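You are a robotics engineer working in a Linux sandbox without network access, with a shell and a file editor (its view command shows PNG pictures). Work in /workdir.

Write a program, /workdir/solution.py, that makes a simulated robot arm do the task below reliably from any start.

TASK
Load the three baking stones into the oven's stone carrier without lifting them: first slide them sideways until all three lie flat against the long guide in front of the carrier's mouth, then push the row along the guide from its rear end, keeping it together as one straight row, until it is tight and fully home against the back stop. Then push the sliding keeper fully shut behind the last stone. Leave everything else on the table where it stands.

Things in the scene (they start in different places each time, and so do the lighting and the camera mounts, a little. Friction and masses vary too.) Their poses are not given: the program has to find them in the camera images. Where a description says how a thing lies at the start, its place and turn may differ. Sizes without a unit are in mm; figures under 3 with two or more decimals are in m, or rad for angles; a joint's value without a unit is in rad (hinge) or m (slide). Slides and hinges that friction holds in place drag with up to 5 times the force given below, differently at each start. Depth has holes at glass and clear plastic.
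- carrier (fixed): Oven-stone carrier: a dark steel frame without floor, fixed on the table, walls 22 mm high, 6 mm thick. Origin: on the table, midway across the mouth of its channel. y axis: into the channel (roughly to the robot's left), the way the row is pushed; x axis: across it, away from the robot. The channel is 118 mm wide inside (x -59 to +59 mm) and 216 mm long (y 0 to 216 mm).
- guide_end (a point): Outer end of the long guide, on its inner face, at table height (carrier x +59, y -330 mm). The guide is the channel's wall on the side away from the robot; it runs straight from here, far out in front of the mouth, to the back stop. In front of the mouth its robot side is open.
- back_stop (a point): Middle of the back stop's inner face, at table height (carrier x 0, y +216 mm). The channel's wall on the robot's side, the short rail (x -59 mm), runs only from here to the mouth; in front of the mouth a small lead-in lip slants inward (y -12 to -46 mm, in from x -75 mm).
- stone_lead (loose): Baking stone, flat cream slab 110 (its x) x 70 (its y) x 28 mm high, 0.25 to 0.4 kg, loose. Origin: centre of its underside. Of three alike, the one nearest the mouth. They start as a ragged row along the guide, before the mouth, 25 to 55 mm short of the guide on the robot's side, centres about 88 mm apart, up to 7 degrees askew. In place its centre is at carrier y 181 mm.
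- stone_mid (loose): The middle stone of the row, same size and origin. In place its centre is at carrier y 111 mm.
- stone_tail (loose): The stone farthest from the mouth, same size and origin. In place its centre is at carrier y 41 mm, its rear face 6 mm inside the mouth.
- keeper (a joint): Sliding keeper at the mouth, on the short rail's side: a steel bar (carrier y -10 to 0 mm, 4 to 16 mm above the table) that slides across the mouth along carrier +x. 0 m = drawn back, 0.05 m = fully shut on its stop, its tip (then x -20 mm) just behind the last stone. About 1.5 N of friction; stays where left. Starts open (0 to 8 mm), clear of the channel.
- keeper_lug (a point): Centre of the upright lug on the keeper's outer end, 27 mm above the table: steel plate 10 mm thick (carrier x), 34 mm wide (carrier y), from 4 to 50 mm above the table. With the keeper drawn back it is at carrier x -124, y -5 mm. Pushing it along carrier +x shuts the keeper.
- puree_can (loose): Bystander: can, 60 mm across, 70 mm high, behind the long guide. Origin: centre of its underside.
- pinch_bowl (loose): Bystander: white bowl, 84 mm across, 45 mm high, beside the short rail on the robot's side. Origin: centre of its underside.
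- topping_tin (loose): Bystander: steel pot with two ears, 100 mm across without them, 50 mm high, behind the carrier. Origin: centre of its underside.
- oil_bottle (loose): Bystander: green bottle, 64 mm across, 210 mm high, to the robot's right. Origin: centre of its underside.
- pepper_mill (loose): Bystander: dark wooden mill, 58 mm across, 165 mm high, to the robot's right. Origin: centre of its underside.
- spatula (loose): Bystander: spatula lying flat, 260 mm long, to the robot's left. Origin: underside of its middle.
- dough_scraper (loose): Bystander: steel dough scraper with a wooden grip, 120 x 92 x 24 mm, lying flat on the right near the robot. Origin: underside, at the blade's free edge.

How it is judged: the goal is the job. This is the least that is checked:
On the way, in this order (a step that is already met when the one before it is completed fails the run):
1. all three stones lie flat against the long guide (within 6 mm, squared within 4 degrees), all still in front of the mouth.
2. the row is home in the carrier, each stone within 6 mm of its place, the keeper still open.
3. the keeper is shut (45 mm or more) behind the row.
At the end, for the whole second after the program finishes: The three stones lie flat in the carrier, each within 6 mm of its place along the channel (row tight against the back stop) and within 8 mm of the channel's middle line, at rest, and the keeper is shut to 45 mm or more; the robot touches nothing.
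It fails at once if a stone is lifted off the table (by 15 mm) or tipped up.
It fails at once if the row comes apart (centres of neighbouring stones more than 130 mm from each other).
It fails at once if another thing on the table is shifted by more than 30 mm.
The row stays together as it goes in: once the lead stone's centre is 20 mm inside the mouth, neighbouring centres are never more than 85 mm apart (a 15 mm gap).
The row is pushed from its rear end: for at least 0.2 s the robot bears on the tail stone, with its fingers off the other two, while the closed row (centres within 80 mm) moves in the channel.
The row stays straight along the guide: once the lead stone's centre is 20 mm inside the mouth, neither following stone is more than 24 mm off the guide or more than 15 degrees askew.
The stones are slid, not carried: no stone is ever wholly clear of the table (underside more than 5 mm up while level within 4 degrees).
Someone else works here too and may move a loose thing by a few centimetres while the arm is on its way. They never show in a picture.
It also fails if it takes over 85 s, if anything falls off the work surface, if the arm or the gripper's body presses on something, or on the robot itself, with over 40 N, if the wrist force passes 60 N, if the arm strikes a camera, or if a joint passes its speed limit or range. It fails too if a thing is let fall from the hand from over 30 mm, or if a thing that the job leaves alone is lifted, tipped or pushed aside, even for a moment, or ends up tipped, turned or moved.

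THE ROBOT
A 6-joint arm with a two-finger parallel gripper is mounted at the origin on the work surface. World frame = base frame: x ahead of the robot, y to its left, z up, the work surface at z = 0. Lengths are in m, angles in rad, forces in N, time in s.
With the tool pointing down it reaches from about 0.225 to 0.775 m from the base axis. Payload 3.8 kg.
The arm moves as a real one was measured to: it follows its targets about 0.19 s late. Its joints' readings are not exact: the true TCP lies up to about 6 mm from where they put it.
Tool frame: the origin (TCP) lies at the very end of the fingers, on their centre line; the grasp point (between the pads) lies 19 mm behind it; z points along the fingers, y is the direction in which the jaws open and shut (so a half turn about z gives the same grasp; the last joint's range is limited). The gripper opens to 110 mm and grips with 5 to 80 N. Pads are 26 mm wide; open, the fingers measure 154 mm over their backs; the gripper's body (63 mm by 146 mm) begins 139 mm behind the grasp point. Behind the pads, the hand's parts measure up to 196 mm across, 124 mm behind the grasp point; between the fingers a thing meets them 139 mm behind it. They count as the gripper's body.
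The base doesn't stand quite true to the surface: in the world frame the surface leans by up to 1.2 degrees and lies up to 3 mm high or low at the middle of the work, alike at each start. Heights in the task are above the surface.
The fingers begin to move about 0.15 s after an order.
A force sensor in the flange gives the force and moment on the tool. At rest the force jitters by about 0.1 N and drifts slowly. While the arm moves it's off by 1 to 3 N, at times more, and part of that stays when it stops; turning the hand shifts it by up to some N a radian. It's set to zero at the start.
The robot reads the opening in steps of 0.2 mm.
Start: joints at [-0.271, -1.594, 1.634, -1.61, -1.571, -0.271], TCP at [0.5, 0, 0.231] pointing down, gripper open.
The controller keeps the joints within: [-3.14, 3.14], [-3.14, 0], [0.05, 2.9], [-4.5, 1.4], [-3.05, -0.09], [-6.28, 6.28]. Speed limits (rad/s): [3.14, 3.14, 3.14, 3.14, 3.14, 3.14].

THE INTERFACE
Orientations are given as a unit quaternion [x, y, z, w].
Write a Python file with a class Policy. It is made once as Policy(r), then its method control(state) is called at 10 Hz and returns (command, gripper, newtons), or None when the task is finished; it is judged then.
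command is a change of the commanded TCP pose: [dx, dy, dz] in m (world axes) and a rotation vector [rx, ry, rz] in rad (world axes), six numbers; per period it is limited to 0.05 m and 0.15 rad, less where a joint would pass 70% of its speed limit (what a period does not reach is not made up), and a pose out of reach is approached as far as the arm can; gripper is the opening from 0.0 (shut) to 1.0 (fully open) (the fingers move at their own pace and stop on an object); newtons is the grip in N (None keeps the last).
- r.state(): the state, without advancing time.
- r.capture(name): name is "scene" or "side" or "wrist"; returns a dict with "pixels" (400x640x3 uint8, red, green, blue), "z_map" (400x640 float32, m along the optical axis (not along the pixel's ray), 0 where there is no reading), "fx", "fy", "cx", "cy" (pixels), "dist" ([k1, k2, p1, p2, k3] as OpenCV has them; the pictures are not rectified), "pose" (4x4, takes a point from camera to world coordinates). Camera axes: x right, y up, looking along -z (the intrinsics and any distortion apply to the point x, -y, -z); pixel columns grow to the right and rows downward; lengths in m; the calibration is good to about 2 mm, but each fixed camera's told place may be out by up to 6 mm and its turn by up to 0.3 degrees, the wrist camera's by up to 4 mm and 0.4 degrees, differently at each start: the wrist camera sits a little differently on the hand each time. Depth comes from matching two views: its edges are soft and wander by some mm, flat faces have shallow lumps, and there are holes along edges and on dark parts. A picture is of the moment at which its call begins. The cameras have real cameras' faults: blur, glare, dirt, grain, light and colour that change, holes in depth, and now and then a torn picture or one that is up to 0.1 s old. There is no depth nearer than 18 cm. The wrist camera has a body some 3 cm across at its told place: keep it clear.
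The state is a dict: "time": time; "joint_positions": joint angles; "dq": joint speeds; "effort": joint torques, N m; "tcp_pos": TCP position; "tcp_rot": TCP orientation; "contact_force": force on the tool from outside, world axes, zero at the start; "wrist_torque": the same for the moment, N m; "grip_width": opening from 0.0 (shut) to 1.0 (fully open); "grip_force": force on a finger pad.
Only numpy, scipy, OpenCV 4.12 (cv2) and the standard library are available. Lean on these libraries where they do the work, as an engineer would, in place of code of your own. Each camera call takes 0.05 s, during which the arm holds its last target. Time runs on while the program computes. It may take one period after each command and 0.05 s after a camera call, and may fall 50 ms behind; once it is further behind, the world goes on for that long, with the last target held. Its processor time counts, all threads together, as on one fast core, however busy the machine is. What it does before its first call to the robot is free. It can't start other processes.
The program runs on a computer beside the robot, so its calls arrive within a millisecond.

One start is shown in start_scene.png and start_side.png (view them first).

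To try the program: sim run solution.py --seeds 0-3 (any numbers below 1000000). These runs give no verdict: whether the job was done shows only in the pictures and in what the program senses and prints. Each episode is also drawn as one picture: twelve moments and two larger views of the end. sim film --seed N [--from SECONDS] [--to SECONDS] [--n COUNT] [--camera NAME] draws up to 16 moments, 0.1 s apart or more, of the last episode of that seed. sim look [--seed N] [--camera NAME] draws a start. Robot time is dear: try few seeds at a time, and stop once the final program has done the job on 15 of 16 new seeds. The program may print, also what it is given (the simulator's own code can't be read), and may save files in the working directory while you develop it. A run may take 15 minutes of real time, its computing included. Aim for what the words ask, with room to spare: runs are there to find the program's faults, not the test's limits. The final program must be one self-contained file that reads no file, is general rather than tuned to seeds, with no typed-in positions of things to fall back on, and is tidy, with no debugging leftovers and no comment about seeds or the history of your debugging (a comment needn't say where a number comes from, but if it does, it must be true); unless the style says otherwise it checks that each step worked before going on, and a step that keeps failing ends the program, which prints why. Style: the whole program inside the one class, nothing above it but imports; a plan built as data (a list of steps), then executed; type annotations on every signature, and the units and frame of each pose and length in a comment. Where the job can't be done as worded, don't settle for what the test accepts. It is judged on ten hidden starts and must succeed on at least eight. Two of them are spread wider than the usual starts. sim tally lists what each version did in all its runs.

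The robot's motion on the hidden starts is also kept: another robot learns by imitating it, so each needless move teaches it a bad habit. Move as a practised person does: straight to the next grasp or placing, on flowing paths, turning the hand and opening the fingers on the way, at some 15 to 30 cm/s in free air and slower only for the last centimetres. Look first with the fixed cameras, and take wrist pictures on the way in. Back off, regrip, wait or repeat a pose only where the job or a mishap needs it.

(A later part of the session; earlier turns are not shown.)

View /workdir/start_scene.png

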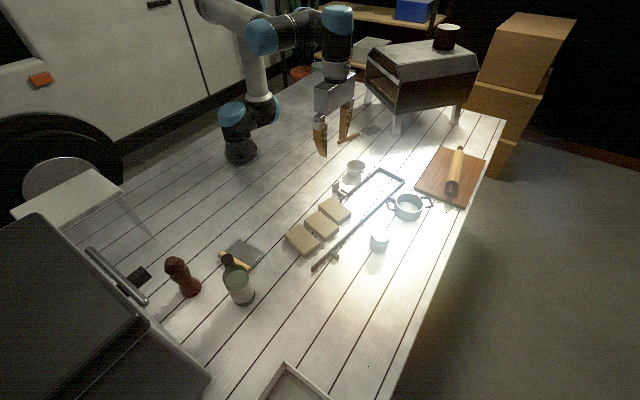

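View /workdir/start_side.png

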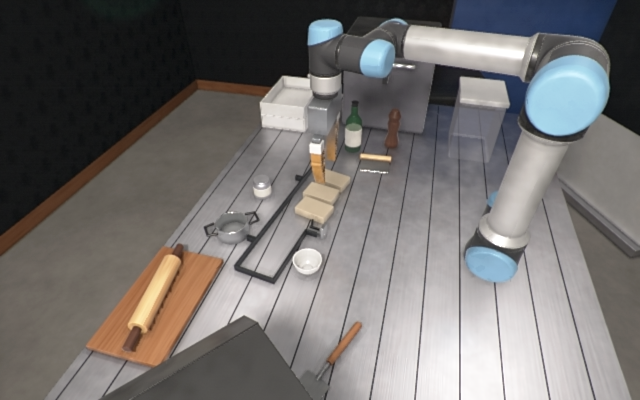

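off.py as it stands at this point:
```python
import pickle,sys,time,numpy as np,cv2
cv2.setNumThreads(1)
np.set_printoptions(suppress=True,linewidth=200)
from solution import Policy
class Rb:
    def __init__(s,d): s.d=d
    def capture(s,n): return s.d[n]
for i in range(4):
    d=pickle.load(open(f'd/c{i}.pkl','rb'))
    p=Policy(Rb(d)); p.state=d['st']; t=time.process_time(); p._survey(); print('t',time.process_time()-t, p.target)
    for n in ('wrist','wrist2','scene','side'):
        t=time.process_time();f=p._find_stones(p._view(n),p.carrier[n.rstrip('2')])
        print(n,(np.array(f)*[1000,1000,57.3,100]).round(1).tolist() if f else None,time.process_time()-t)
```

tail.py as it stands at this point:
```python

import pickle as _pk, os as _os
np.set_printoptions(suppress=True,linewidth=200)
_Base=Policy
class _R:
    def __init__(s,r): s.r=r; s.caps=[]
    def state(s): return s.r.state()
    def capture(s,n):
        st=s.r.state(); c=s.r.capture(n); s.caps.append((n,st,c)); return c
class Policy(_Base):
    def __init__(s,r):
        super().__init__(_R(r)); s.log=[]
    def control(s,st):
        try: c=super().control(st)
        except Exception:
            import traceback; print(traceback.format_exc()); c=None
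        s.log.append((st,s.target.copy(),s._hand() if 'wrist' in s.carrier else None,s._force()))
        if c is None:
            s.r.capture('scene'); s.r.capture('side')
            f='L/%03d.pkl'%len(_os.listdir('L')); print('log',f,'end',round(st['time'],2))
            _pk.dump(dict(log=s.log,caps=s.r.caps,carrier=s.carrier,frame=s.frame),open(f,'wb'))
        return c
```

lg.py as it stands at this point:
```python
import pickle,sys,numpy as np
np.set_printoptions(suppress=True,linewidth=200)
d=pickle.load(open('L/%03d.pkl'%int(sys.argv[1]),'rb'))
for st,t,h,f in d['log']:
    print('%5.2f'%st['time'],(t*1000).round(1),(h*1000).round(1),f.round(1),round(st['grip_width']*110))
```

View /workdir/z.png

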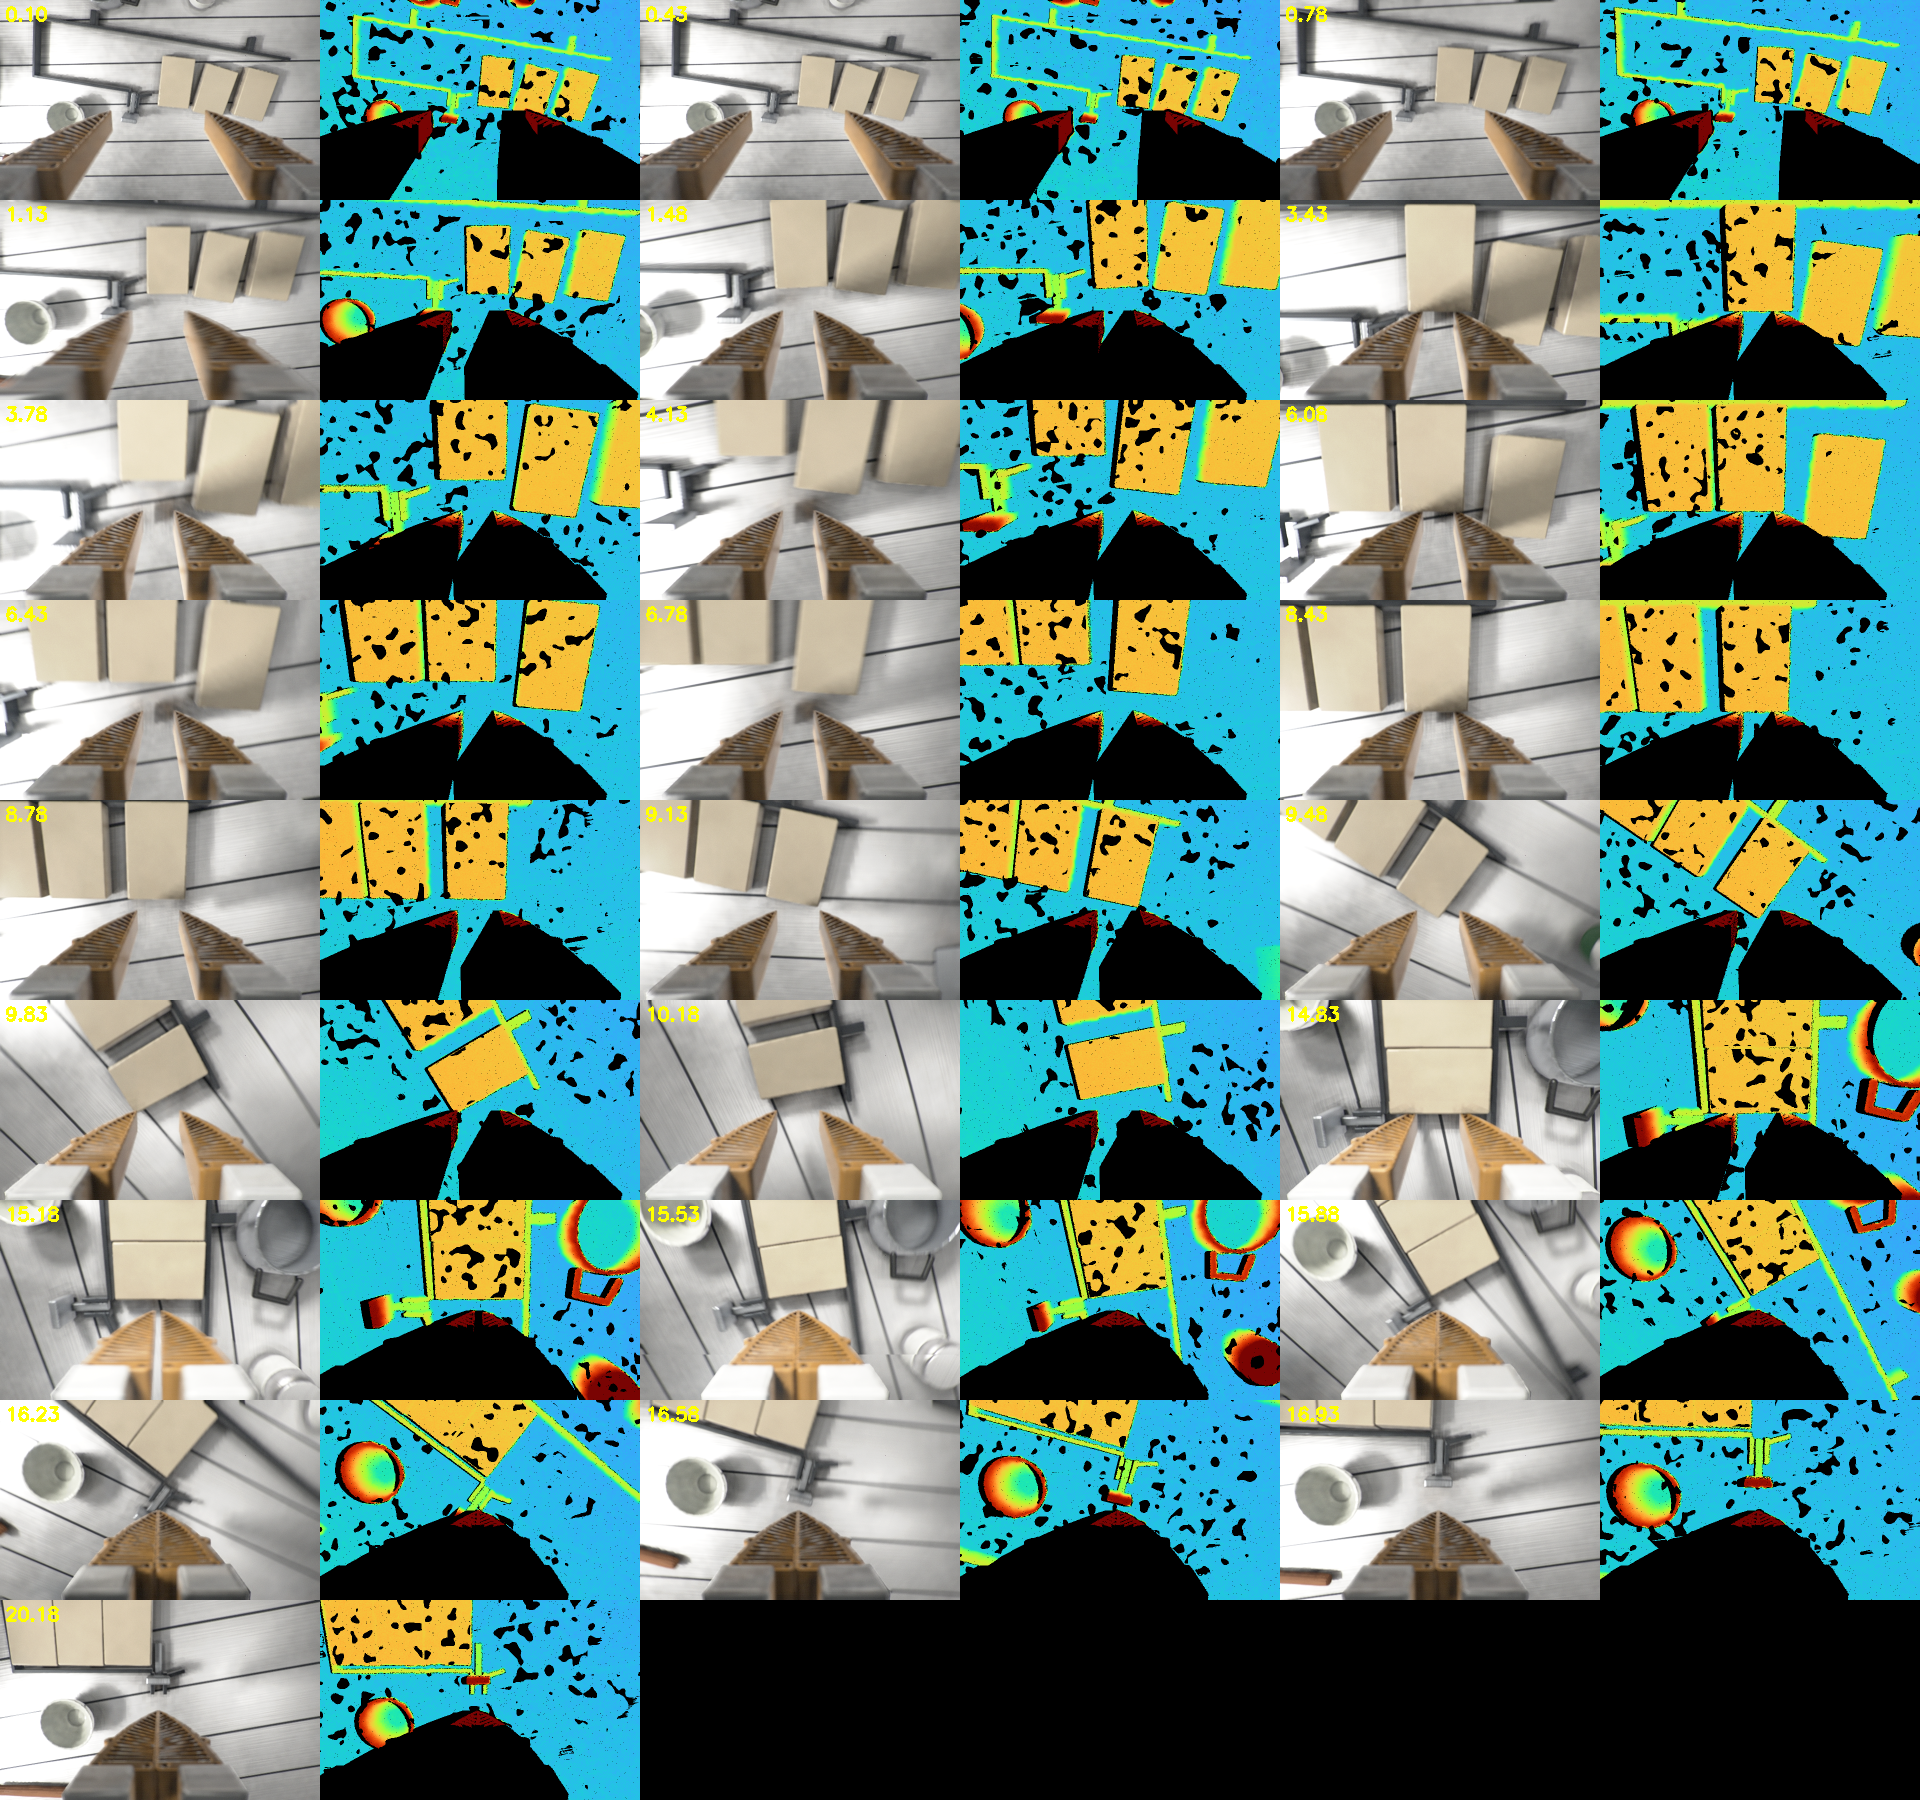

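```bash
cd /workdir; cat > solution.py <<'E'
from typing import Any, Generator, Iterator, Optional

import cv2
import numpy as np
from scipy.interpolate import BSpline
from scipy.ndimage import map_coordinates
from scipy.optimize import minimize
from scipy.spatial.transform import Rotation


class Policy:
    """Slides three baking stones into their carrier and shuts the keeper behind them.

    The job is five pushes with the flanks of the fingers. Each is a curved approach that runs
    on into a straight stroke, which ends on the force of the stop it meets.

    Lengths are in m, angles in rad, forces in N, times in s. Unless marked "world", everything
    is in the carrier frame: origin on the table in the middle of the mouth, x towards the guide,
    y into the channel, z up from the table.
    A hand pose is [x, y, z, turn] of the TCP, fingers down; at turn 0 the jaws open along y and
    the wrist camera is on the +x side. A flat pose is [x, y, yaw] on the table.
    """

    # The things (m, carrier frame).
    WALL_LINES = (((0.062, -0.330), (0.062, 0.219)),  # centre lines of guide, back stop and rail
                  ((-0.062, 0.219), (0.062, 0.219)),
                  ((-0.062, 0.0), (-0.062, 0.219)))
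    WALL_HEIGHT = 0.022
    STONE_HALF = np.array([0.055, 0.035])
    STONE_HEIGHT = 0.028
    SEATED_X = 0.004  # centre of a stone that lies against the guide
    HOME_Y = 0.041  # centre of the tail stone when the row is home
    LUG = np.array([-0.124, -0.005])  # centre of the lug with the keeper drawn back
    LUG_HALF = 0.005  # along x
    LUG_HEIGHT = 0.050
    KEEPER_TRAVEL = 0.050

    # The hand (m, carrier frame).
    FULL_OPENING = 0.110
    FINGER_HALF = 0.012  # from the TCP to the fingers' flank, near their tips
    CLEAR_OF_LIP_Y = -0.080  # highest TCP y at which a sideways stroke misses the lead-in lip
    STANDOFF = 0.024  # gap kept to a face while the fingers line up behind it
    TOUCH_ZONE = 0.006  # stretch before the expected stop in which a stroke is slow
    STOP_WINDOW = 0.010  # how far from the expected place the real stop may be met
    TURN_LENGTH = 0.175  # length of path that one rad of turn counts for

    PERIOD = 0.1  # s
    FREE_SPEED = 0.28  # m/s
    SLIDE_SPEED = 0.10  # m/s
    TOUCH_SPEED = 0.014  # m/s
    ACCELERATION = 0.7  # m/s^2
    GRIP = 20.0  # N
    ATTEMPTS = 3

    def __init__(self, r: Any) -> None:
        self.r = r
        self.state: dict = {}
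        self.carrier = np.zeros(3)  # flat pose, world
        self.frame = np.eye(4)  # carrier frame -> world
        self.wrist_roll = 0.0  # rad about the vertical by which wrist pictures are set right
        self.stones = np.zeros((3, 3))  # flat poses of lead, middle and tail stone
        self.keeper = 0.0  # m of travel
        self.target = np.zeros(4)  # commanded hand pose
        self.speed = 0.0  # m/s along the commanded path
        self.opening = self.FULL_OPENING  # m, commanded
        self.plan = self._make_plan()
        self.commands = self._execute()

    def control(self, state: dict) -> Optional[tuple]:
        self.state = state
        return next(self.commands, None)

    # ------------------------------------------------------------------ the plan

    @staticmethod
    def _make_plan() -> list[dict]:
        """The steps of the job.

        axis: carrier axis pushed along. turn (rad), height (m above the table) and opening (m):
        the hand during the stroke. hop: m above the table at which it crosses over to there.
        force: N that mean the stop is met. looks: shares of the approach at which to look.
        """
        side = dict(kind="stone", axis=0, turn=0.0, height=0.012, opening=0.036, hop=0.06,
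                    force=8.0, looks=(0.1, 0.25, 0.4, 0.6, 0.85))
        return [
            dict(side, name="square the lead stone", stone=0),
            dict(side, name="square the middle stone", stone=1),
            dict(side, name="square the tail stone", stone=2),
            # Just short of a quarter turn, the fingers steer the row against the guide.
            dict(name="push the row home", kind="row", stone=2, axis=1, turn=np.radians(88.0),
                 height=0.012, opening=0.050, hop=0.06, force=16.0, looks=(0.3, 0.6, 0.8)),
            dict(name="shut the keeper", kind="keeper", axis=0, turn=0.0,
                 height=0.032, opening=0.0, hop=0.085, force=13.0, looks=(0.4,)),
        ]

    def _execute(self) -> Iterator[tuple]:
        """Works through the plan, going back to any step whose result is found undone."""
        if not any(self._survey() for _ in range(self.ATTEMPTS)):
            print("Stopped: the carrier and three stones were not found in the pictures.")
            return
        tries = {step["name"]: 0 for step in self.plan}
        last = None
        while (step := self._next_step()) is not None:
            if tries[step["name"]] == self.ATTEMPTS:
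                yield from self._withdraw(last)
                print(f"Stopped: {self.ATTEMPTS} tries to {step['name']} did not work.")
                return
            tries[step["name"]] += 1
            if (yield from self._approach(step, last)):
                yield from self._stroke(step)
                self._track_stones()
            last = step
            if self._next_step() is None:
                yield from self._withdraw(last)
                self._track_stones()
                self._track_keeper()
        print("Done: the row is home and the keeper is shut.")

    def _met(self, step: dict) -> bool:
        """Whether the step's goal holds, by what was last felt and seen."""
        if step["kind"] == "keeper":
            return self.keeper > self.KEEPER_TRAVEL - 0.005
        x, y, yaw = self.stones[step["stone"]]
        if step["kind"] == "row":
            return y > self.HOME_Y - 0.005
        past_lip = y > self.CLEAR_OF_LIP_Y + self.STONE_HALF[1]
        return past_lip or (x > self.SEATED_X - 0.004 and abs(yaw) < np.radians(3.0))

    def _next_step(self) -> Optional[dict]:
        """The first open step; a stone waits if pushing it now would pull the row apart."""
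        open_steps = [step for step in self.plan if not self._met(step)]
        for step in open_steps:
            if step["kind"] == "stone":
                centres = self.stones[:, :2].copy()
                centres[step["stone"], 0] = self.SEATED_X
                if np.linalg.norm(np.diff(centres, axis=0), axis=1).max() < 0.120:
                    return step
        return open_steps[0] if open_steps else None

    # ------------------------------------------------------------------ moving

    def _approach(self, step: dict, last: Optional[dict]) -> Generator[tuple, None, bool]:
        """Brings the fingers up behind the thing; False if an earlier step is seen undone."""
        start, done, looks = self.target, 0.0, list(step["looks"])
        self.speed = 0.0
        while done < 1.0:
            if looks and done >= looks[0]:
                looks.pop(0)
                self._track_stones()
                due = self._next_step()
                if due is None or due["kind"] != step["kind"]:
                    return False
            if done > 0.1:
                self.opening = step["opening"]
            done, pose = self._advance(self._route(step, start, last), done, self.SLIDE_SPEED)
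            yield self._command(pose)
        return True

    def _stroke(self, step: dict) -> Iterator[tuple]:
        """Pushes straight on until the stop is felt, eases off, and notes what was reached."""
        axis = step["axis"]
        end = self._stroke_ends(step)[1]
        ahead = np.eye(4)[axis]
        course = (end - self.target) / max((end - self.target)[axis], self.STANDOFF)
        course[axis] = 1.0
        unloaded = self._force()
        while True:
            left = (end - self.target)[axis]
            stopped = (unloaded - self._force())[axis] > step["force"]
            if stopped or left < -self.STOP_WINDOW - 0.004:
                break
            room = max(left - self.TOUCH_ZONE, 0.0)
            self.speed = max(self.TOUCH_SPEED, min(
                self.SLIDE_SPEED, np.sqrt(self.ACCELERATION * room), room / self.PERIOD))
            yield self._command(self.target + course * self.speed * self.PERIOD)
        reached = self._hand()[axis]
        short = end[axis] - reached  # m; the stop itself is a truer measure than the pictures
        if not stopped:
            short = self.STOP_WINDOW
        elif abs(short) < self.STOP_WINDOW:
            short = 0.0
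        if short:
            print(f"The stroke to {step['name']} did not meet its stop where expected.")
        self._note_stroke(step, short)
        yield self._command(self.target + (reached - 0.003 - self.target[axis]) * ahead)

    def _note_stroke(self, step: dict, short: float) -> None:
        """Records where a stroke that ended short m before its goal has left things."""
        if step["kind"] == "keeper":
            self.keeper = max(self.KEEPER_TRAVEL - short, 0.0)
        elif step["kind"] == "row":
            closed_row = self.HOME_Y - short + 2 * self.STONE_HALF[1] * np.array([2, 1, 0])
            self.stones[:, 1] = np.maximum(self.stones[:, 1], closed_row)
        else:
            self.stones[step["stone"], [0, 2]] = self.SEATED_X - short, 0.0

    def _withdraw(self, last: dict) -> Iterator[tuple]:
        """Takes the hand back and up from the last stroke, and lets it come to rest."""
        back = self.target - 0.02 * np.eye(4)[last["axis"]]
        route, done = np.array([self.target, back, [*back[:2], 0.09, back[3]]]), 0.0
        self.speed = 0.0
        while done < 1.0:
            done, pose = self._advance(route, done, 0.0)
            yield self._command(pose)
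        for _ in range(3):
            yield self._command(self.target)

    def _stroke_ends(self, step: dict) -> np.ndarray:
        """The hand poses at which the fingers meet the thing, and at which it meets its stop."""
        if step["kind"] == "keeper":
            ends = [self.LUG + [travel - self.LUG_HALF, 0.0]
                    for travel in (self.keeper, self.KEEPER_TRAVEL)]
        else:
            x, y, yaw = self.stones[step["stone"]]
            half_x, half_y = self.STONE_HALF
            if step["kind"] == "stone":
                face_y = y - half_x * np.sin(yaw)
                ends = [[x - half_x - half_y * abs(np.sin(yaw)), min(face_y, self.CLEAR_OF_LIP_Y)],
                        [self.SEATED_X - half_x, min(y, self.CLEAR_OF_LIP_Y)]]
            else:
                ends = [[0.0, y - half_y - half_x * abs(np.sin(yaw))],
                        [0.003, self.HOME_Y - half_y]]
        poses = np.array([[*end, step["height"], step["turn"]] for end in ends])
        poses[:, step["axis"]] -= self.FINGER_HALF
        return poses

    def _route(self, step: dict, start: np.ndarray, last: Optional[dict]) -> np.ndarray:
        """Control points (hand poses) of the curve from start to just behind the thing."""
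        touch = self._stroke_ends(step)[0]
        ahead = np.eye(4)[step["axis"]]
        behind, end = touch - self.STANDOFF * ahead, touch - 0.006 * ahead
        if last is None:
            # Coming down further back leaves room for a stone that is moved meanwhile.
            behind -= self.STANDOFF * ahead
            return np.array([start, behind + [0, 0, step["hop"], 0], behind, end])
        if last["kind"] == step["kind"] == "stone":
            between = np.sort([start[1], touch[1]]) + [-0.06, 0.06]
            passed = self.stones[(self.stones[:, 1] > between[0]) & (self.stones[:, 1] < between[1])]
            lane = min(behind[0], *(passed[:, 0] - self.STONE_HALF[0] - self.FINGER_HALF - self.STANDOFF))
            return np.array([start, [lane, *start[1:]], [lane, *behind[1:]], end])
        clear = start - 0.012 * np.eye(4)[last["axis"]]
        hop, turn = max(step["hop"], last["hop"]), touch[3] - start[3]
        return np.array([start, clear + [0, 0, 0.01, 0], [*clear[:2], hop, start[3] + 0.2 * turn],
                         [*behind[:2], hop, start[3] + 0.85 * turn], behind, end])

    def _advance(self, route: np.ndarray, done: float, end_speed: float) -> tuple[float, np.ndarray]:
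        """One period along the spline of a route: the new share done, and the hand pose there."""
        knots = np.r_[0, 0, np.linspace(0, 1, len(route) - 1), 1, 1]
        shares = np.linspace(0, 1, 200)
        spline = BSpline(knots, route, 2)
        legs = np.diff(spline(shares) * [1, 1, 1, self.TURN_LENGTH], axis=0)
        spans = np.linalg.norm(legs, axis=1) + 1e-9
        lengths = np.r_[0, np.cumsum(spans)]
        bend = np.linalg.norm(np.diff(legs / spans[:, None], axis=0), axis=1) / spans[1:] + 1e-6
        limit = np.r_[self.FREE_SPEED, np.sqrt(1.5 * self.ACCELERATION / bend), end_speed]
        limit = np.minimum(limit, self.FREE_SPEED)
        limit[:-1] = np.minimum(limit[:-1], 0.145 / self.PERIOD * self.TURN_LENGTH
                                * spans / (np.abs(legs[:, 3]) + 1e-12))
        gain = 2 * self.ACCELERATION * lengths  # braking in time for every limit ahead
        limit = np.sqrt(np.minimum.accumulate((limit ** 2 + gain)[::-1])[::-1] - gain + 1e-9)
        at, tick = np.interp(done, shares, lengths), self.PERIOD / 5
        for _ in range(5):
            allowed = np.interp(at, lengths, limit)
            self.speed = max(self.TOUCH_SPEED, min(self.speed + self.ACCELERATION * tick, allowed))
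            at += self.speed * tick
        done = float(np.interp(at, lengths, shares))
        return done, spline(done)

    def _command(self, pose: np.ndarray) -> tuple:
        """The order that takes the commanded hand pose to pose, or as far as a period allows."""
        change = pose - self.target
        change /= max(1.0, np.linalg.norm(change[:3]) / 0.045, abs(change[3]) / 0.149)
        self.target = self.target + change
        move = self.frame[:3, :3] @ change[:3]  # m, world axes
        return [*move, 0.0, 0.0, change[3]], self.opening / self.FULL_OPENING, self.GRIP

    def _force(self) -> np.ndarray:
        """The force on the hand (N, carrier axes)."""
        return self.state["contact_force"] @ self.frame[:3, :3]

    def _hand(self) -> np.ndarray:
        """The hand pose that the joints report."""
        position = (self.state["tcp_pos"] - self.frame[:3, 3]) @ self.frame[:3, :3]
        forward = Rotation.from_quat(self.state["tcp_rot"]).apply([-1.0, 0.0, 0.0])  # world
        turn = np.arctan2(forward[1], forward[0]) + self.wrist_roll - self.carrier[2]
        return np.array([*position, turn])

    # ------------------------------------------------------------------ finding things

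    def _survey(self) -> bool:
        """Finds the carrier and the stones from the start pose; False if that fails.

        The fixed cameras give the carrier's direction. The wrist camera gives its place, since
        it shares the errors of the joints' readings.
        """
        self.wrist_roll = 0.0
        views = [self._view(name) for name in ("scene", "side", "wrist")]
        if views[-1] is None:
            return False
        *fixed, wrist = [view for view in views if view is not None]
        rough = self._search_carrier([*fixed, wrist])
        fits = [(view, *self._fit_carrier(view, rough)) for view in fixed]
        flat, score = self._fit_carrier(wrist, rough)
        if score < 0.2:
            return False
        fits = [(view, pose) for view, pose, fit in fits if fit > 0.2 and abs(pose[2] - flat[2]) < 0.04]
        if fits:
            self.wrist_roll = float(np.mean([pose[2] for _, pose in fits]) - flat[2])
        found = self._find_stones(wrist, flat)
        for view, pose in fits:
            if len(found) < 3:
                found += [stone for stone in self._find_stones(view, pose)
                          if all(abs(stone[1] - other[1]) > 0.055 for other in found)]
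        if len(found) != 3:
            return False
        self.stones = np.array(found)[np.argsort([-stone[1] for stone in found])]
        self.frame = self._wrist_correction() @ self._on_table(wrist, flat)
        self.carrier = np.array([*self.frame[:2, 3], flat[2] + self.wrist_roll])
        self.target = self._hand()
        return True

    def _wrist_correction(self) -> np.ndarray:
        """The turn by wrist_roll about the vertical through the TCP (4x4, world)."""
        turn = np.eye(4)
        turn[:3, :3] = Rotation.from_euler("z", self.wrist_roll).as_matrix()
        turn[:3, 3] = self.state["tcp_pos"] - turn[:3, :3] @ self.state["tcp_pos"]
        return turn

    def _track_stones(self) -> None:
        """Takes over a stone's new pose if two wrist pictures agree that it is elsewhere."""
        slack = 0.005 + 0.005 * abs(np.sin(self._hand()[3]))  # m; the mount's error turns with the hand
        tolerance = np.array([slack, slack, np.radians(3.5)])
        moved = {index: pose for index, pose in self._sight_stones().items()
                 if (np.abs(pose - self.stones[index]) > tolerance).any()}
        if moved:
            for index, pose in self._sight_stones().items():
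                if (index in moved and (np.abs(pose - moved[index]) < tolerance).all()
                        and (np.abs(pose - self.stones[index]) > tolerance).any()):
                    self.stones[index] = pose

    def _sight_stones(self) -> dict[int, np.ndarray]:
        """Flat poses of the stones in a new wrist picture, by their place in the row."""
        view = self._view("wrist")
        seen = {}
        for pose in self._find_stones(view, self.carrier) if view else []:
            index = int(np.abs(self.stones[:, 1] - pose[1]).argmin())
            if abs(self.stones[index, 1] - pose[1]) < 0.06:
                seen.setdefault(index, pose)
        return seen

    def _track_keeper(self) -> None:
        """Reads the keeper's travel from the top of its lug, if the wrist camera shows that."""
        view = self._view("wrist")
        if view is None:
            return
        area, cell = (-0.140, -0.017, -0.055, 0.007), 0.001
        heights = self._heights(view, self.carrier, self.LUG_HEIGHT, area, cell)
        columns = np.nonzero(np.abs(heights - self.LUG_HEIGHT) < 0.006)[1]
        if len(columns) > 60:
            self.keeper = float(area[0] + cell * np.median(columns) - self.LUG[0])

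    def _search_carrier(self, views: list[dict]) -> np.ndarray:
        """The carrier's rough flat pose (world), from a search of the arm's working area."""
        area, cell = (0.25, -0.55, 0.90, 0.55), 0.005
        image = sum(self._wall_image(view, np.zeros(3), area, cell, 0.005) for view in views)
        yaws = np.radians(np.arange(-36, 37, 2))
        ridge = self._outline(self.WALL_LINES, ((0.0, 1.0), (-0.018, -0.5), (0.018, -0.5)))
        scores = self._scores(image, cell, ridge, yaws)
        turn, row, column = np.unravel_index(scores.argmax(), scores.shape)
        return np.array([area[0] + column * cell, area[1] + row * cell, yaws[turn]])

    def _fit_carrier(self, view: dict, rough: np.ndarray) -> tuple[np.ndarray, float]:
        """The carrier's flat pose (world) in one view, and how well its walls show (0 to 1)."""
        area, cell = (-0.12, -0.39, 0.12, 0.28), 0.002
        flat = np.zeros(3)
        for blur in (0.007, 0.0025):
            flank = 0.008 + 2 * blur
            ridge = self._outline(self.WALL_LINES, ((0.0, 1.0), (-flank, -0.5), (flank, -0.5)))
            image = self._wall_image(view, rough, area, cell, blur)
            flat = self._refine(image, area, cell, ridge, flat)
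        score = self._score(image, area, cell, ridge, flat)
        return np.array([*self._placed(flat[:2], rough), rough[2] + flat[2]]), score

    def _find_stones(self, view: dict, carrier: np.ndarray) -> list[np.ndarray]:
        """Flat poses of the stones that show a short and a long edge; carrier: flat pose, world."""
        area, cell = (-0.22, -0.46, 0.10, 0.26), 0.0025
        heights = self._heights(view, carrier, self.STONE_HEIGHT, area, cell)
        # +1 on a stone's top, -1 where the camera sees past that level, 0 if it cannot tell.
        image = np.where(heights < 0.04, np.clip((heights - self.WALL_HEIGHT) / 0.005, -1, 1), 0)
        image = cv2.GaussianBlur(image.astype(np.float32), (0, 0), 0.002 / cell)
        corners = self.STONE_HALF * [[-1, -1], [1, -1], [1, 1], [-1, 1]]
        sides = np.stack([corners, np.roll(corners, -1, axis=0)], axis=1)
        inside, edge = ((0.006, 1.0), (0.015, 1.0), (0.025, 1.0)), ((0.004, 1.0), (-0.002, -1.0))
        yaws = np.radians(np.arange(-30, 31, 6))
        scores = self._scores(image, cell, self._outline(sides, (*inside, (-0.004, -1.5))), yaws)
        found = []
        for _ in range(3):
            turn, row, column = np.unravel_index(scores.argmax(), scores.shape)
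            if scores[turn, row, column] < 0.5:
                break
            apart = round(1.8 * self.STONE_HALF[1] / cell)
            scores[:, max(row - apart, 0):row + apart + 1] = 0.0
            flat = np.array([area[0] + column * cell, area[1] + row * cell, yaws[turn]])
            flat = self._refine(image, area, cell, self._outline(sides, edge), flat)
            shown = [self._score(image, area, cell, self._outline([side], edge), flat) for side in sides]
            hollow = -self._score(np.minimum(image, 0), area, cell, self._outline(sides, inside), flat)
            if min(max(shown[0::2]), max(shown[1::2])) > 0.7 and hollow < 0.1:
                found.append(flat)
        return found

    # ------------------------------------------------------------------ pictures

    def _view(self, name: str) -> Optional[dict]:
        """A picture with the table's plane z = a x + b y + c (m, world); None if no table shows.

        Its "pose" takes OpenCV's camera axes (x right, y down, z ahead) to the world.
        """
        view = dict(self.r.capture(name))
        view["K"] = np.array([[view["fx"], 0, view["cx"]], [0, view["fy"], view["cy"]], [0, 0, 1]])
        view["pose"] = view["pose"] @ np.diag([1.0, -1.0, -1.0, 1.0])
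        if name == "wrist":
            view["pose"] = self._wrist_correction() @ view["pose"]
        rows, columns = np.mgrid[0:400:6, 0:640:6].reshape(2, -1)
        pixels = np.c_[columns, rows].astype(float)[:, None]
        rays = cv2.undistortPoints(pixels, view["K"], view["dist"])[:, 0]
        points = np.c_[rays, np.ones(len(rays))] * view["z_map"][rows, columns, None]
        points = points @ view["pose"][:3, :3].T + view["pose"][:3, 3]
        points = points[(np.abs(points - [0.5, 0.0, 0.0]) < [0.3, 0.45, 0.022]).all(axis=1)]
        if len(points) < 200:
            return None
        terms = np.c_[points[:, :2], np.ones(len(points))]
        view["plane"] = np.array([0.0, 0.0, np.median(points[:, 2])])
        for band in (0.010, 0.006, 0.004):
            near = np.abs(terms @ view["plane"] - points[:, 2]) < band
            view["plane"] = np.linalg.lstsq(terms[near], points[near, 2], rcond=None)[0]
        return view

    @staticmethod
    def _on_table(view: dict, flat: np.ndarray) -> np.ndarray:
        """The frame (4x4, to world) that lies on the view's table at a flat pose (world)."""
        a, b, c = view["plane"]
        up = np.array([-a, -b, 1.0]) / np.linalg.norm([a, b, 1.0])
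        along = np.cross(up, [np.cos(flat[2]), np.sin(flat[2]), 0.0])
        along /= np.linalg.norm(along)
        origin = [flat[0], flat[1], a * flat[0] + b * flat[1] + c]
        return np.vstack([np.c_[np.cross(along, up), along, up, origin], [0, 0, 0, 1]])

    def _heights(self, view: dict, flat: np.ndarray, level: float, area: tuple, cell: float) -> np.ndarray:
        """Height (m) of what the camera sees through each cell of a level grid; NaN if unseen.

        The grid lies level m above the table and covers area = (x0, y0, x1, y1), in m in the
        frame at the flat pose (world). Its row number grows with y, its column number with x.
        """
        to_camera = np.linalg.inv(view["pose"]) @ self._on_table(view, flat)
        grid = to_camera[:3] @ [[cell, 0, area[0]], [0, cell, area[1]], [0, 0, level], [0, 0, 1]]
        size = round((area[2] - area[0]) / cell), round((area[3] - area[1]) / cell)
        u, v = cv2.initUndistortRectifyMap(
            view["K"], view["dist"], np.linalg.inv(grid), np.eye(3), size, cv2.CV_32FC1)
        seen = cv2.remap(view["z_map"], u, v, cv2.INTER_NEAREST)
        right, down, depth = (a * np.arange(size[0]) + b * np.arange(size[1])[:, None] + c
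                              for a, b, c in grid)
        in_sight = (seen > 0) & (np.hypot(right, down) < 1.4 * depth)  # the lens model folds beyond
        eye = np.linalg.inv(to_camera)[2, 3]  # m, the camera's height above the table
        return np.where(in_sight, eye - (eye - level) * seen / depth, np.nan).astype(np.float32)

    def _wall_image(self, view: dict, flat: np.ndarray, area: tuple, cell: float, blur: float) -> np.ndarray:
        """Low relief on a grid as in _heights: 0 on the table, 1 on a wall, blurred by blur m."""
        heights = self._heights(view, flat, 0.8 * self.WALL_HEIGHT, area, cell)
        known = (heights < 0.04).astype(np.float32)
        image = np.clip(np.nan_to_num(heights) / self.WALL_HEIGHT, -0.2, 1.0) * known
        smooth = cv2.GaussianBlur(np.dstack([image, known]), (0, 0), blur / cell)
        return smooth[..., 0] / np.maximum(smooth[..., 1], 0.3)

    # ------------------------------------------------------------------ matching shapes

    @staticmethod
    def _outline(lines: Any, profile: tuple) -> tuple[np.ndarray, np.ndarray]:
        """A shape: points (m, own frame) and weights along lines, per (m to the left, weight)."""
        points, weights = [], []
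        for start, end in np.asarray(lines):
            length = np.linalg.norm(end - start)
            line = np.linspace(start, end, round(length / 0.003))
            left = (end - start)[::-1] * [-1, 1] / length
            for offset, weight in profile:
                points.append(line + offset * left)
                weights.append(np.full(len(line), weight))
        weights = np.concatenate(weights)
        return np.vstack(points), weights / weights[weights > 0].sum()

    @staticmethod
    def _placed(points: np.ndarray, flat: np.ndarray) -> np.ndarray:
        """Points [x, y] (m) of the frame at a flat pose, in the frame that pose is given in."""
        cos, sin = np.cos(flat[2]), np.sin(flat[2])
        return points @ np.array([[cos, sin], [-sin, cos]]) + flat[:2]

    def _score(self, image: np.ndarray, area: tuple, cell: float, shape: tuple, flat: np.ndarray) -> float:
        """The weighted sum of a grid image under a shape at a flat pose (the grid's frame)."""
        cells = (self._placed(shape[0], flat) - area[:2]) / cell
        return float(map_coordinates(image, cells.T[::-1], order=1) @ shape[1])

    def _scores(self, image: np.ndarray, cell: float, shape: tuple, yaws: np.ndarray) -> np.ndarray:
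        """A shape's score at each of the yaws (rad) and each cell (of cell m) of a grid image."""
        scores = []
        for yaw in yaws:
            cells = np.round(self._placed(shape[0], np.array([0, 0, yaw])) / cell).astype(int)
            corner = cells.min(axis=0)
            kernel = np.zeros((cells.max(axis=0) - corner + 1)[::-1], np.float32)
            np.add.at(kernel, tuple((cells - corner).T[::-1]), shape[1])
            scores.append(cv2.filter2D(image, -1, kernel, anchor=tuple((-corner).tolist()),
                                       borderType=cv2.BORDER_CONSTANT))
        return np.array(scores)

    def _refine(self, image: np.ndarray, area: tuple, cell: float, shape: tuple, flat: np.ndarray) -> np.ndarray:
        """The flat pose (the grid's frame) near flat at which a shape scores best."""
        unit = 0.001 * np.array([1.0, 1.0, 1.0 / np.abs(shape[0]).max()])

        def cost(change: np.ndarray) -> float:
            return -self._score(image, area, cell, shape, flat + change * unit)

        options = dict(initial_simplex=3.0 * np.eye(4, 3, -1), xatol=0.2, fatol=1.0, maxfev=120)
        return flat + minimize(cost, np.zeros(3), method="Nelder-Mead", options=options).x * unit
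E
cat > off.py <<'E'
import pickle,sys,time,numpy as np,cv2
cv2.setNumThreads(1)
np.set_printoptions(suppress=True,linewidth=200)
from solution import Policy
class Rb:
    def capture(s,n): return s.d[n]
for i in sys.argv[1:]:
    d=pickle.load(open('L/%03d.pkl'%int(i),'rb'))
    r=Rb(); r.d={n:c for n,st,c in d['caps'][:3]}
    p=Policy(r); p.state=d['caps'][0][1]; t=time.process_time(); print(p._survey(),'t',time.process_time()-t, p.target,p.carrier,np.degrees(p.wrist_roll)); print(p.stones*[1000,1000,57.3])
    for n in ('scene','side'):
        v=p._view(n); f,s=p._fit_carrier(v,p.carrier); print(n,f,s,[(x*[1000,1000,57.3]).round(1).tolist() for x in p._find_stones(v,f)])
    for n,st,c in d['caps'][3:]:
        if n!='wrist': continue
        r.d={n:c}; p.state=st
        t=time.process_time();f=p._find_stones(p._view(n),p.carrier)
        print('%.2f'%st['time'],(p._hand()*1000).round(),sorted([(x*[1000,1000,57.3]).round(1).tolist() for x in f],key=lambda x:-x[1]),round(time.process_time()-t,3))
    p._track_keeper(); print('keeper',p.keeper)
E
OMP_NUM_THREADS=1 python3 off.py 0 1
```

```text
True t 0.16604834200000002 [-0.06270811 -0.05988558  0.22662703 -0.10472069] [0.55576216 0.06542666 0.09122687] -0.7731388622260714
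[[ -30.89868865  -92.14689325   -0.59555417]
 [ -30.23805605 -181.69253235   -6.49680263]
 [ -45.48286907 -268.43495283   -0.4258916 ]]
scene [0.55916268 0.0611963  0.09118867] 0.3736505656195806 [[-42.8, -273.0, 0.9], [-29.5, -95.9, -2.0], [-29.4, -186.2, -8.5]]
side [0.55647809 0.05744986 0.09115668] 0.4060363780193773 [[-28.0, -92.4, -3.8]]
0.43 [ -64.  -61.  224. -103.] [[-30.9, -92.4, -0.9], [-30.4, -182.0, -6.7], [-45.8, -268.2, -0.4]] 0.035
0.78 [-77. -69. 191. -78.] [[-31.0, -92.6, -1.2], [-30.2, -182.1, -6.8], [-45.3, -268.6, -0.9]] 0.036
1.13 [-101.  -83.  126.  -34.] [[-31.2, -92.5, -1.0], [-30.6, -182.5, -6.8], [-44.6, -268.8, -0.3]] 0.036
1.48 [-118.  -92.   57.   -4.] [[-31.5, -93.3, -0.5], [-31.2, -182.4, -6.6], [-44.6, -267.1, 0.3]] 0.036
3.43 [-64. -92.  12.  -0.] [[5.6, -92.4, 0.3], [-29.5, -182.4, -6.4], [-43.9, -266.8, -0.4]] 0.035
3.78 [ -98. -101.   12.    0.] [[4.3, -92.2, -0.8], [-30.4, -182.7, -6.9], [-44.1, -267.0, -0.3]] 0.036
4.13 [-120. -147.   12.    0.] [[-30.3, -183.6, -6.7], [-45.5, -269.8, -1.1]] 0.036
5.98 [ -64. -182.   12.   -0.] [[4.5, -94.1, -0.1], [5.6, -177.2, 0.7], [-44.0, -270.6, -0.2]] 0.035
6.33 [-100. -189.   12.    0.] [[4.5, -95.5, -0.2], [4.4, -176.6, -0.1], [-44.0, -271.0, -0.2]] 0.036
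6.68 [-130. -228.   12.    0.] [[-44.2, -271.3, -0.5]] 0.034
8.53 [ -64. -268.   14.    0.] [[4.6, -98.0, 0.1], [4.6, -178.6, -0.0], [5.5, -271.6, -0.1]] 0.037
8.88 [ -73. -269.   38.    8.] [[4.5, -97.9, 0.1], [4.5, -178.5, 0.1], [4.3, -271.1, -0.0]] 0.035
9.23 [ -64. -278.   55.  213.] [[4.1, -99.6, 1.1], [3.7, -178.5, 0.5], [4.5, -271.3, 0.0]] 0.037
9.58 [ -43. -296.   60.  622.] [[2.0, -98.1, -0.0], [1.8, -179.6, -0.9], [3.0, -271.5, -0.1]] 0.036
9.93 [ -21. -315.   59. 1053.] [[1.9, -181.4, -0.1], [3.4, -273.0, 0.1]] 0.035
10.28 [  -2. -333.   49. 1435.] [[3.6, -274.5, -0.0]] 0.033
14.83 [   1.   -9.   14. 1544.] [[0.9, 37.8, -1.8]] 0.032
15.18 [   1.  -18.   44. 1542.] [[1.0, 37.3, -1.5]] 0.032
15.53 [ -15.  -18.   73. 1393.] [[-0.1, 37.6, -2.0]] 0.034
15.88 [ -54.  -15.   84. 1032.] [[-0.6, 38.0, -1.7]] 0.035
16.23 [-95. -12.  85. 644.] [[-0.6, 38.9, -0.7]] 0.033
16.58 [-137.   -8.   80.  260.] [[0.3, 39.1, -1.8]] 0.034
16.93 [-162.   -6.   60.   24.] [] 0.029
20.08 [-114.   -6.  102.   -0.] [[1.9, 39.5, -0.2]] 0.037
keeper 0.05099999999999999
True t 0.15181223499999996 [-0.05082328 -0.06015557  0.22787909  0.15814221] [ 0.55936642  0.05125196 -0.17690344] -1.0763140974591354
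[[ -27.17285725  -93.48125379    2.9161588 ]
 [ -33.92435107 -182.01125758   -6.56229068]
 [ -27.07070299 -272.4010919    -4.8214505 ]]
scene [ 0.56063216  0.05201259 -0.18046785] 0.40707429546656276 [[-30.6, -186.6, -4.8], [-23.1, -279.3, -5.1], [-23.8, -97.9, 4.3]]
side [ 0.55704835  0.04976291 -0.17677776] 0.3725468379502511 []
0.43 [-52. -61. 226. 155.] [[-27.8, -93.6, 2.9], [-33.3, -181.9, -6.6], [-26.7, -272.7, -4.6]] 0.036
0.78 [-67. -69. 194. 119.] [[-27.4, -94.0, 3.1], [-33.3, -182.5, -6.8], [-26.7, -272.9, -5.0]] 0.036
1.13 [-94. -83. 130.  55.] [[-26.9, -94.6, 3.6], [-33.4, -182.2, -6.8], [-26.4, -273.0, -4.1]] 0.036
1.48 [-114.  -93.   62.    7.] [[-27.0, -95.2, 3.8], [-33.3, -183.0, -6.4], [-26.4, -271.6, -3.4]] 0.036
3.43 [-63. -94.  12.  -0.] [[6.0, -98.0, -0.1], [-32.6, -182.5, -6.8], [-25.6, -270.5, -5.2]] 0.036
3.78 [ -98. -102.   12.    0.] [[4.5, -98.0, -0.2], [-33.2, -183.0, -6.7], [-25.5, -271.3, -3.9]] 0.037
4.13 [-123. -146.   12.    0.] [[-32.8, -183.5, -7.2], [-25.5, -273.3, -2.5]] 0.037
6.08 [ -63. -182.   12.    0.] [[6.1, -98.5, -0.1], [6.3, -176.7, -0.2], [-24.2, -274.3, -4.4]] 0.036
6.43 [ -96. -193.   12.    0.] [[6.0, -99.0, 0.1], [6.0, -177.9, -0.1], [-25.5, -275.2, -4.4]] 0.036
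6.78 [-113. -242.   12.    0.] [[-24.3, -276.0, -5.0]] 0.034
8.43 [ -62. -273.   14.   -0.] [[6.4, -179.0, -0.3], [7.0, -272.8, 0.0]] 0.035
8.78 [ -71. -273.   38.    8.] [[6.0, -101.4, 0.0], [6.1, -178.4, 0.1], [6.0, -271.3, 0.0]] 0.036
9.13 [ -62. -282.   55.  214.] [[6.4, -102.4, -0.8], [6.1, -178.7, 0.1], [6.9, -271.6, -0.3]] 0.038
9.48 [ -41. -300.   60.  623.] [[6.1, -179.2, -1.4], [7.5, -272.3, -0.9]] 0.035
9.83 [ -19. -320.   59. 1054.] [[6.2, -180.3, 0.6], [8.5, -272.0, -0.1]] 0.034
10.18 [  -0. -337.   49. 1436.] [[9.0, -272.0, -0.1]] 0.032
14.83 [   1.   -8.   14. 1544.] [[4.5, 37.7, -1.9]] 0.033
15.18 [   1.  -17.   44. 1542.] [[5.1, 37.9, -2.1]] 0.032
15.53 [ -15.  -17.   73. 1393.] [[4.4, 37.8, -1.4]] 0.033
15.88 [ -54.  -15.   84. 1032.] [[2.9, 37.2, -2.0]] 0.034
16.23 [-96. -12.  85. 644.] [[2.0, 36.5, -0.7]] 0.032
16.58 [-137.   -9.   80.  259.] [] 0.031
16.93 [-162.   -7.   60.   24.] [] 0.031
20.18 [-113.   -6.  102.   -0.] [[1.9, 37.0, -0.2]] 0.039
keeper 0.04999999999999999
```

```bash
cd /workdir; python3 - <<'E'
s=open('solution.py').read()
old=s[s.index('        moved = {index: pose'):s.index('    def _sight_stones')]
s=s.replace(old,'''        first = self._sight_stones()
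        changed = np.abs(first - self.stones) > tolerance
        if changed.any():
            second = self._sight_stones()
            changed &= (np.abs(second - self.stones) > tolerance) & (np.abs(second - first) < tolerance)
            self.stones[changed] = second[changed]

''')
old=s[s.index('    def _sight_stones'):s.index('    def _track_keeper')]
s=s.replace(old,'''    def _sight_stones(self) -> np.ndarray:
        """Flat poses of lead, middle and tail stone in a new wrist picture; NaN where unseen."""
        view = self._view("wrist")
        seen = np.full((3, 3), np.nan)
        for pose in reversed(self._find_stones(view, self.carrier) if view else []):
            distances = np.abs(self.stones[:, 1] - pose[1])
            if distances.min() < 0.06:
                seen[distances.argmin()] = pose
        return seen

''')
s=s.replace('''        if step["kind"] == "keeper":
            return self.keeper > self.KEEPER_TRAVEL - 0.005
''','''        shut = self.keeper > self.KEEPER_TRAVEL - 0.005
        if shut or step["kind"] == "keeper":
            return shut  # the keeper cannot close unless the whole row is past it
''')
s=s.replace('''                yield from self._withdraw(last)
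                self._track_stones()
''','''                yield from self._withdraw(last)
''')
open('solution.py','w').write(s)
t=open('tail.py').read()
t+='''    def _survey(s):
        ok=super()._survey(); print('survey',ok,s.carrier.round(3),'roll',round(np.degrees(s.wrist_roll),2),(s.stones*[1000,1000,57.3]).round().tolist()); return ok
    def _note_stroke(s,step,short):
        print('%.2f'%s.state['time'],step['name'],'off %.1f'%(1000*(s._hand()-s._stroke_ends(step)[1])[step['axis']]),short,s._force().round(1)); super()._note_stroke(step,short)
    def _track_stones(s):
        b=s.stones.copy(); n=len(s.r.caps); super()._track_stones()
        if len(s.r.caps)>n+1: print('   %.2f second look'%s.state['time'],(s._hand()*1000).round(),((s.stones-b)*[1000,1000,57.3]).round().tolist())
    def _track_keeper(s):
        s.keeper+=1e-5; super()._track_keeper(); print('keeper',s.keeper)
'''
t=t.replace("f='L/%03d.pkl'%len(_os.listdir('L'))","f='L/%d.pkl'%int(abs(s.carrier[1])*1e9%100000)")
open('tail.py','w').write(t)
E
sed -i 's/%03d/%s/; s/%int(sys.argv\[1\])/%sys.argv[1]/; s/%int(i),/%i,/' lg.py sheet.py off.py
cat solution.py tail.py > dev.py; sim run dev.py --seeds 2-7
```

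```text
seed 2: ran (20.34 s, 0.09 s of it while the program computed)
  peaks (forces smoothed over 0.04 s; joint_speed as a share of its limit): {'wrist_N': 24.2, 'joint_speed': 0.45}
  printed:
    survey True [ 0.57   0.021 -0.139] roll 0.01 [[-32.0, -93.0, -6.0], [-39.0, -181.0, -6.0], [-35.0, -267.0, 2.0]]
    3.29 square the lead stone off 2.8 0.0 [-17.1  -1.4  10. ]
    5.89 square the middle stone off 2.1 0.0 [-9.8 -0.8  6. ]
    8.49 square the tail stone off 1.8 0.0 [-12.2  -1.3   7.1]
       8.59 second look [ -61. -267.   12.   -0.] [[0.0, -6.0, 0.0], [0.0, 0.0, 0.0], [0.0, 0.0, 0.0]]
    14.34 push the row home off 0.0 0.0 [ -2.6 -16.    1.3]
    17.84 shut the keeper off 2.9 0.0 [-14.3  -0.8   6.1]
    keeper 0.05099999999999999
    Done: the row is home and the keeper is shut.
    log L/51980.pkl end 18.89
seed 3: ran (19.84 s, 0.09 s of it while the program computed)
  peaks (forces smoothed over 0.04 s; joint_speed as a share of its limit): {'wrist_N': 30.11, 'joint_speed': 0.44}
  printed:
    survey True [0.56  0.005 0.032] roll -0.72 [[-44.0, -95.0, -5.0], [-29.0, -184.0, 0.0], [-36.0, -269.0, 7.0]]
    3.29 square the lead stone off 0.5 0.0 [-13.4   1.    8.2]
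    5.69 square the middle stone off 0.5 0.0 [-12.9   1.1   7.8]
    8.19 square the tail stone off 0.5 0.0 [-12.8   0.2   7.3]
       8.29 second look [ -62. -269.   12.   -1.] [[0.0, -6.0, 0.0], [0.0, 0.0, 0.0], [0.0, 0.0, 0.0]]
    13.94 push the row home off -2.1 0.0 [ -4.8 -17.   -1.4]
    17.34 shut the keeper off 0.6 0.0 [-23.8   0.2  11.3]
    keeper 0.05199999999999999
    Done: the row is home and the keeper is shut.
    log L/38703.pkl end 18.39
seed 4: ran (19.1 s, 0.1 s of it while the program computed)
  peaks (forces smoothed over 0.04 s; joint_speed as a share of its limit): {'wrist_N': 25.16, 'joint_speed': 0.45}
  printed:
    survey True [ 0.592  0.064 -0.145] roll -0.65 [[-32.0, -95.0, -4.0], [-26.0, -182.0, -0.0], [-37.0, -269.0, -1.0]]
    2.90 square the lead stone off -0.5 0.0 [-14.7   1.8  10.3]
    5.05 square the middle stone off -0.8 0.0 [-11.2   1.5   7.2]
    7.45 square the tail stone off -0.9 0.0 [-13.8   1.7   9. ]
       7.55 second look [ -64. -269.   12.   -0.] [[0.0, 0.0, 0.0], [0.0, -6.0, 0.0], [0.0, 0.0, 0.0]]
    13.30 push the row home off -1.3 0.0 [ -1.9 -21.9   4.6]
    16.60 shut the keeper off -0.3 0.0 [-18.6  -0.3   9.1]
    keeper 0.05099999999999999
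    Done: the row is home and the keeper is shut.
    log L/66246.pkl end 17.65
seed 5: ran (18.95 s, 0.1 s of it while the program computed)
  peaks (forces smoothed over 0.04 s; joint_speed as a share of its limit): {'wrist_N': 24.63, 'joint_speed': 0.44}
  printed:
    survey True [ 0.592  0.036 -0.044] roll -0.27 [[-24.0, -92.0, 1.0], [-40.0, -178.0, 3.0], [-35.0, -267.0, -5.0]]
    2.60 square the lead stone off -3.0 0.0 [-9.8 -1.1  6. ]
    4.90 square the middle stone off -2.8 0.0 [-16.3  -0.9   9.5]
       5.00 second look [ -66. -178.   12.   -0.] [[0.0, 0.0, 0.0], [0.0, 0.0, 0.0], [0.0, 0.0, 0.0]]
       5.40 second look [ -78. -179.   12.    0.] [[0.0, 0.0, 0.0], [0.0, 0.0, 0.0], [0.0, 0.0, 0.0]]
    7.30 square the tail stone off -2.8 0.0 [-16.9  -0.1  10.3]
       7.40 second look [ -66. -267.   12.   -0.] [[0.0, -8.0, 0.0], [0.0, -7.0, 0.0], [0.0, 0.0, 0.0]]
    13.35 push the row home off 2.4 0.0 [ -3.5 -22.2   1. ]
    16.45 shut the keeper off -2.7 0.0 [-13.7  -0.7   6. ]
    keeper 0.05199999999999999
    Done: the row is home and the keeper is shut.
    log L/47677.pkl end 17.5
seed 6: ran (19.89 s, 0.09 s of it while the program computed)
  peaks (forces smoothed over 0.04 s; joint_speed as a share of its limit): {'wrist_N': 25.26, 'joint_speed': 0.45}
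  printed:
    survey True [ 0.57   0.056 -0.044] roll -0.86 [[-23.0, -94.0, -2.0], [-30.0, -184.0, 5.0], [-47.0, -267.0, 4.0]]
    2.89 square the lead stone off 1.2 0.0 [-14.6   1.    9.3]
    5.39 square the middle stone off 1.5 0.0 [-17.3   0.7  11.1]
    8.04 square the tail stone off 1.6 0.0 [-16.6   1.3  11. ]
       8.14 second look [ -61. -267.   12.   -0.] [[0.0, -6.0, 0.0], [0.0, -5.0, 0.0], [0.0, -5.0, 0.0]]
    13.99 push the row home off 0.6 0.0 [ -7.  -19.4   0.3]
    17.39 shut the keeper off 1.1 0.0 [-19.3   0.3   9.1]
    keeper 0.05199999999999999
    Done: the row is home and the keeper is shut.
    log L/49212.pkl end 18.44
seed 7: ran (20.18 s, 0.08 s of it while the program computed)
  peaks (forces smoothed over 0.04 s; joint_speed as a share of its limit): {'wrist_N': 25.86, 'joint_speed': 0.45}
  printed:
    survey True [ 0.597  0.027 -0.16 ] roll -0.95 [[-37.0, -96.0, 5.0], [-38.0, -180.0, 1.0], [-31.0, -270.0, -0.0]]
    3.18 square the lead stone off 1.8 0.0 [-12.4  -0.7   7.4]
    5.78 square the middle stone off 2.2 0.0 [-9.6  0.2  6.1]
       6.78 second look [-119. -226.   12.    0.] [[0.0, 0.0, 0.0], [0.0, 0.0, 0.0], [0.0, 0.0, 0.0]]
    8.43 square the tail stone off 2.8 0.0 [-18.4   1.3  11.1]
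       9.08 second look [ -73. -270.   38.  146.] [[0.0, -7.0, 0.0], [0.0, 0.0, 0.0], [0.0, 0.0, 0.0]]
    14.28 push the row home off -1.4 0.0 [ -6.2 -21.    2.6]
    17.68 shut the keeper off 1.3 0.0 [-15.8  -0.1   7. ]
    keeper 0.05199999999999999
    Done: the row is home and the keeper is shut.
    log L/62624.pkl end 18.73
seed 2 drawn, picture: /workdir/pics/film_12_2.png
seed 3 drawn, picture: /workdir/pics/film_12_3.png
seed 4 drawn, picture: /workdir/pics/film_12_4.png
seed 5 drawn, picture: /workdir/pics/film_12_5.png
seed 6 drawn, picture: /workdir/pics/film_12_6.png
seed 7 drawn, picture: /workdir/pics/film_12_7.png
6 run
```

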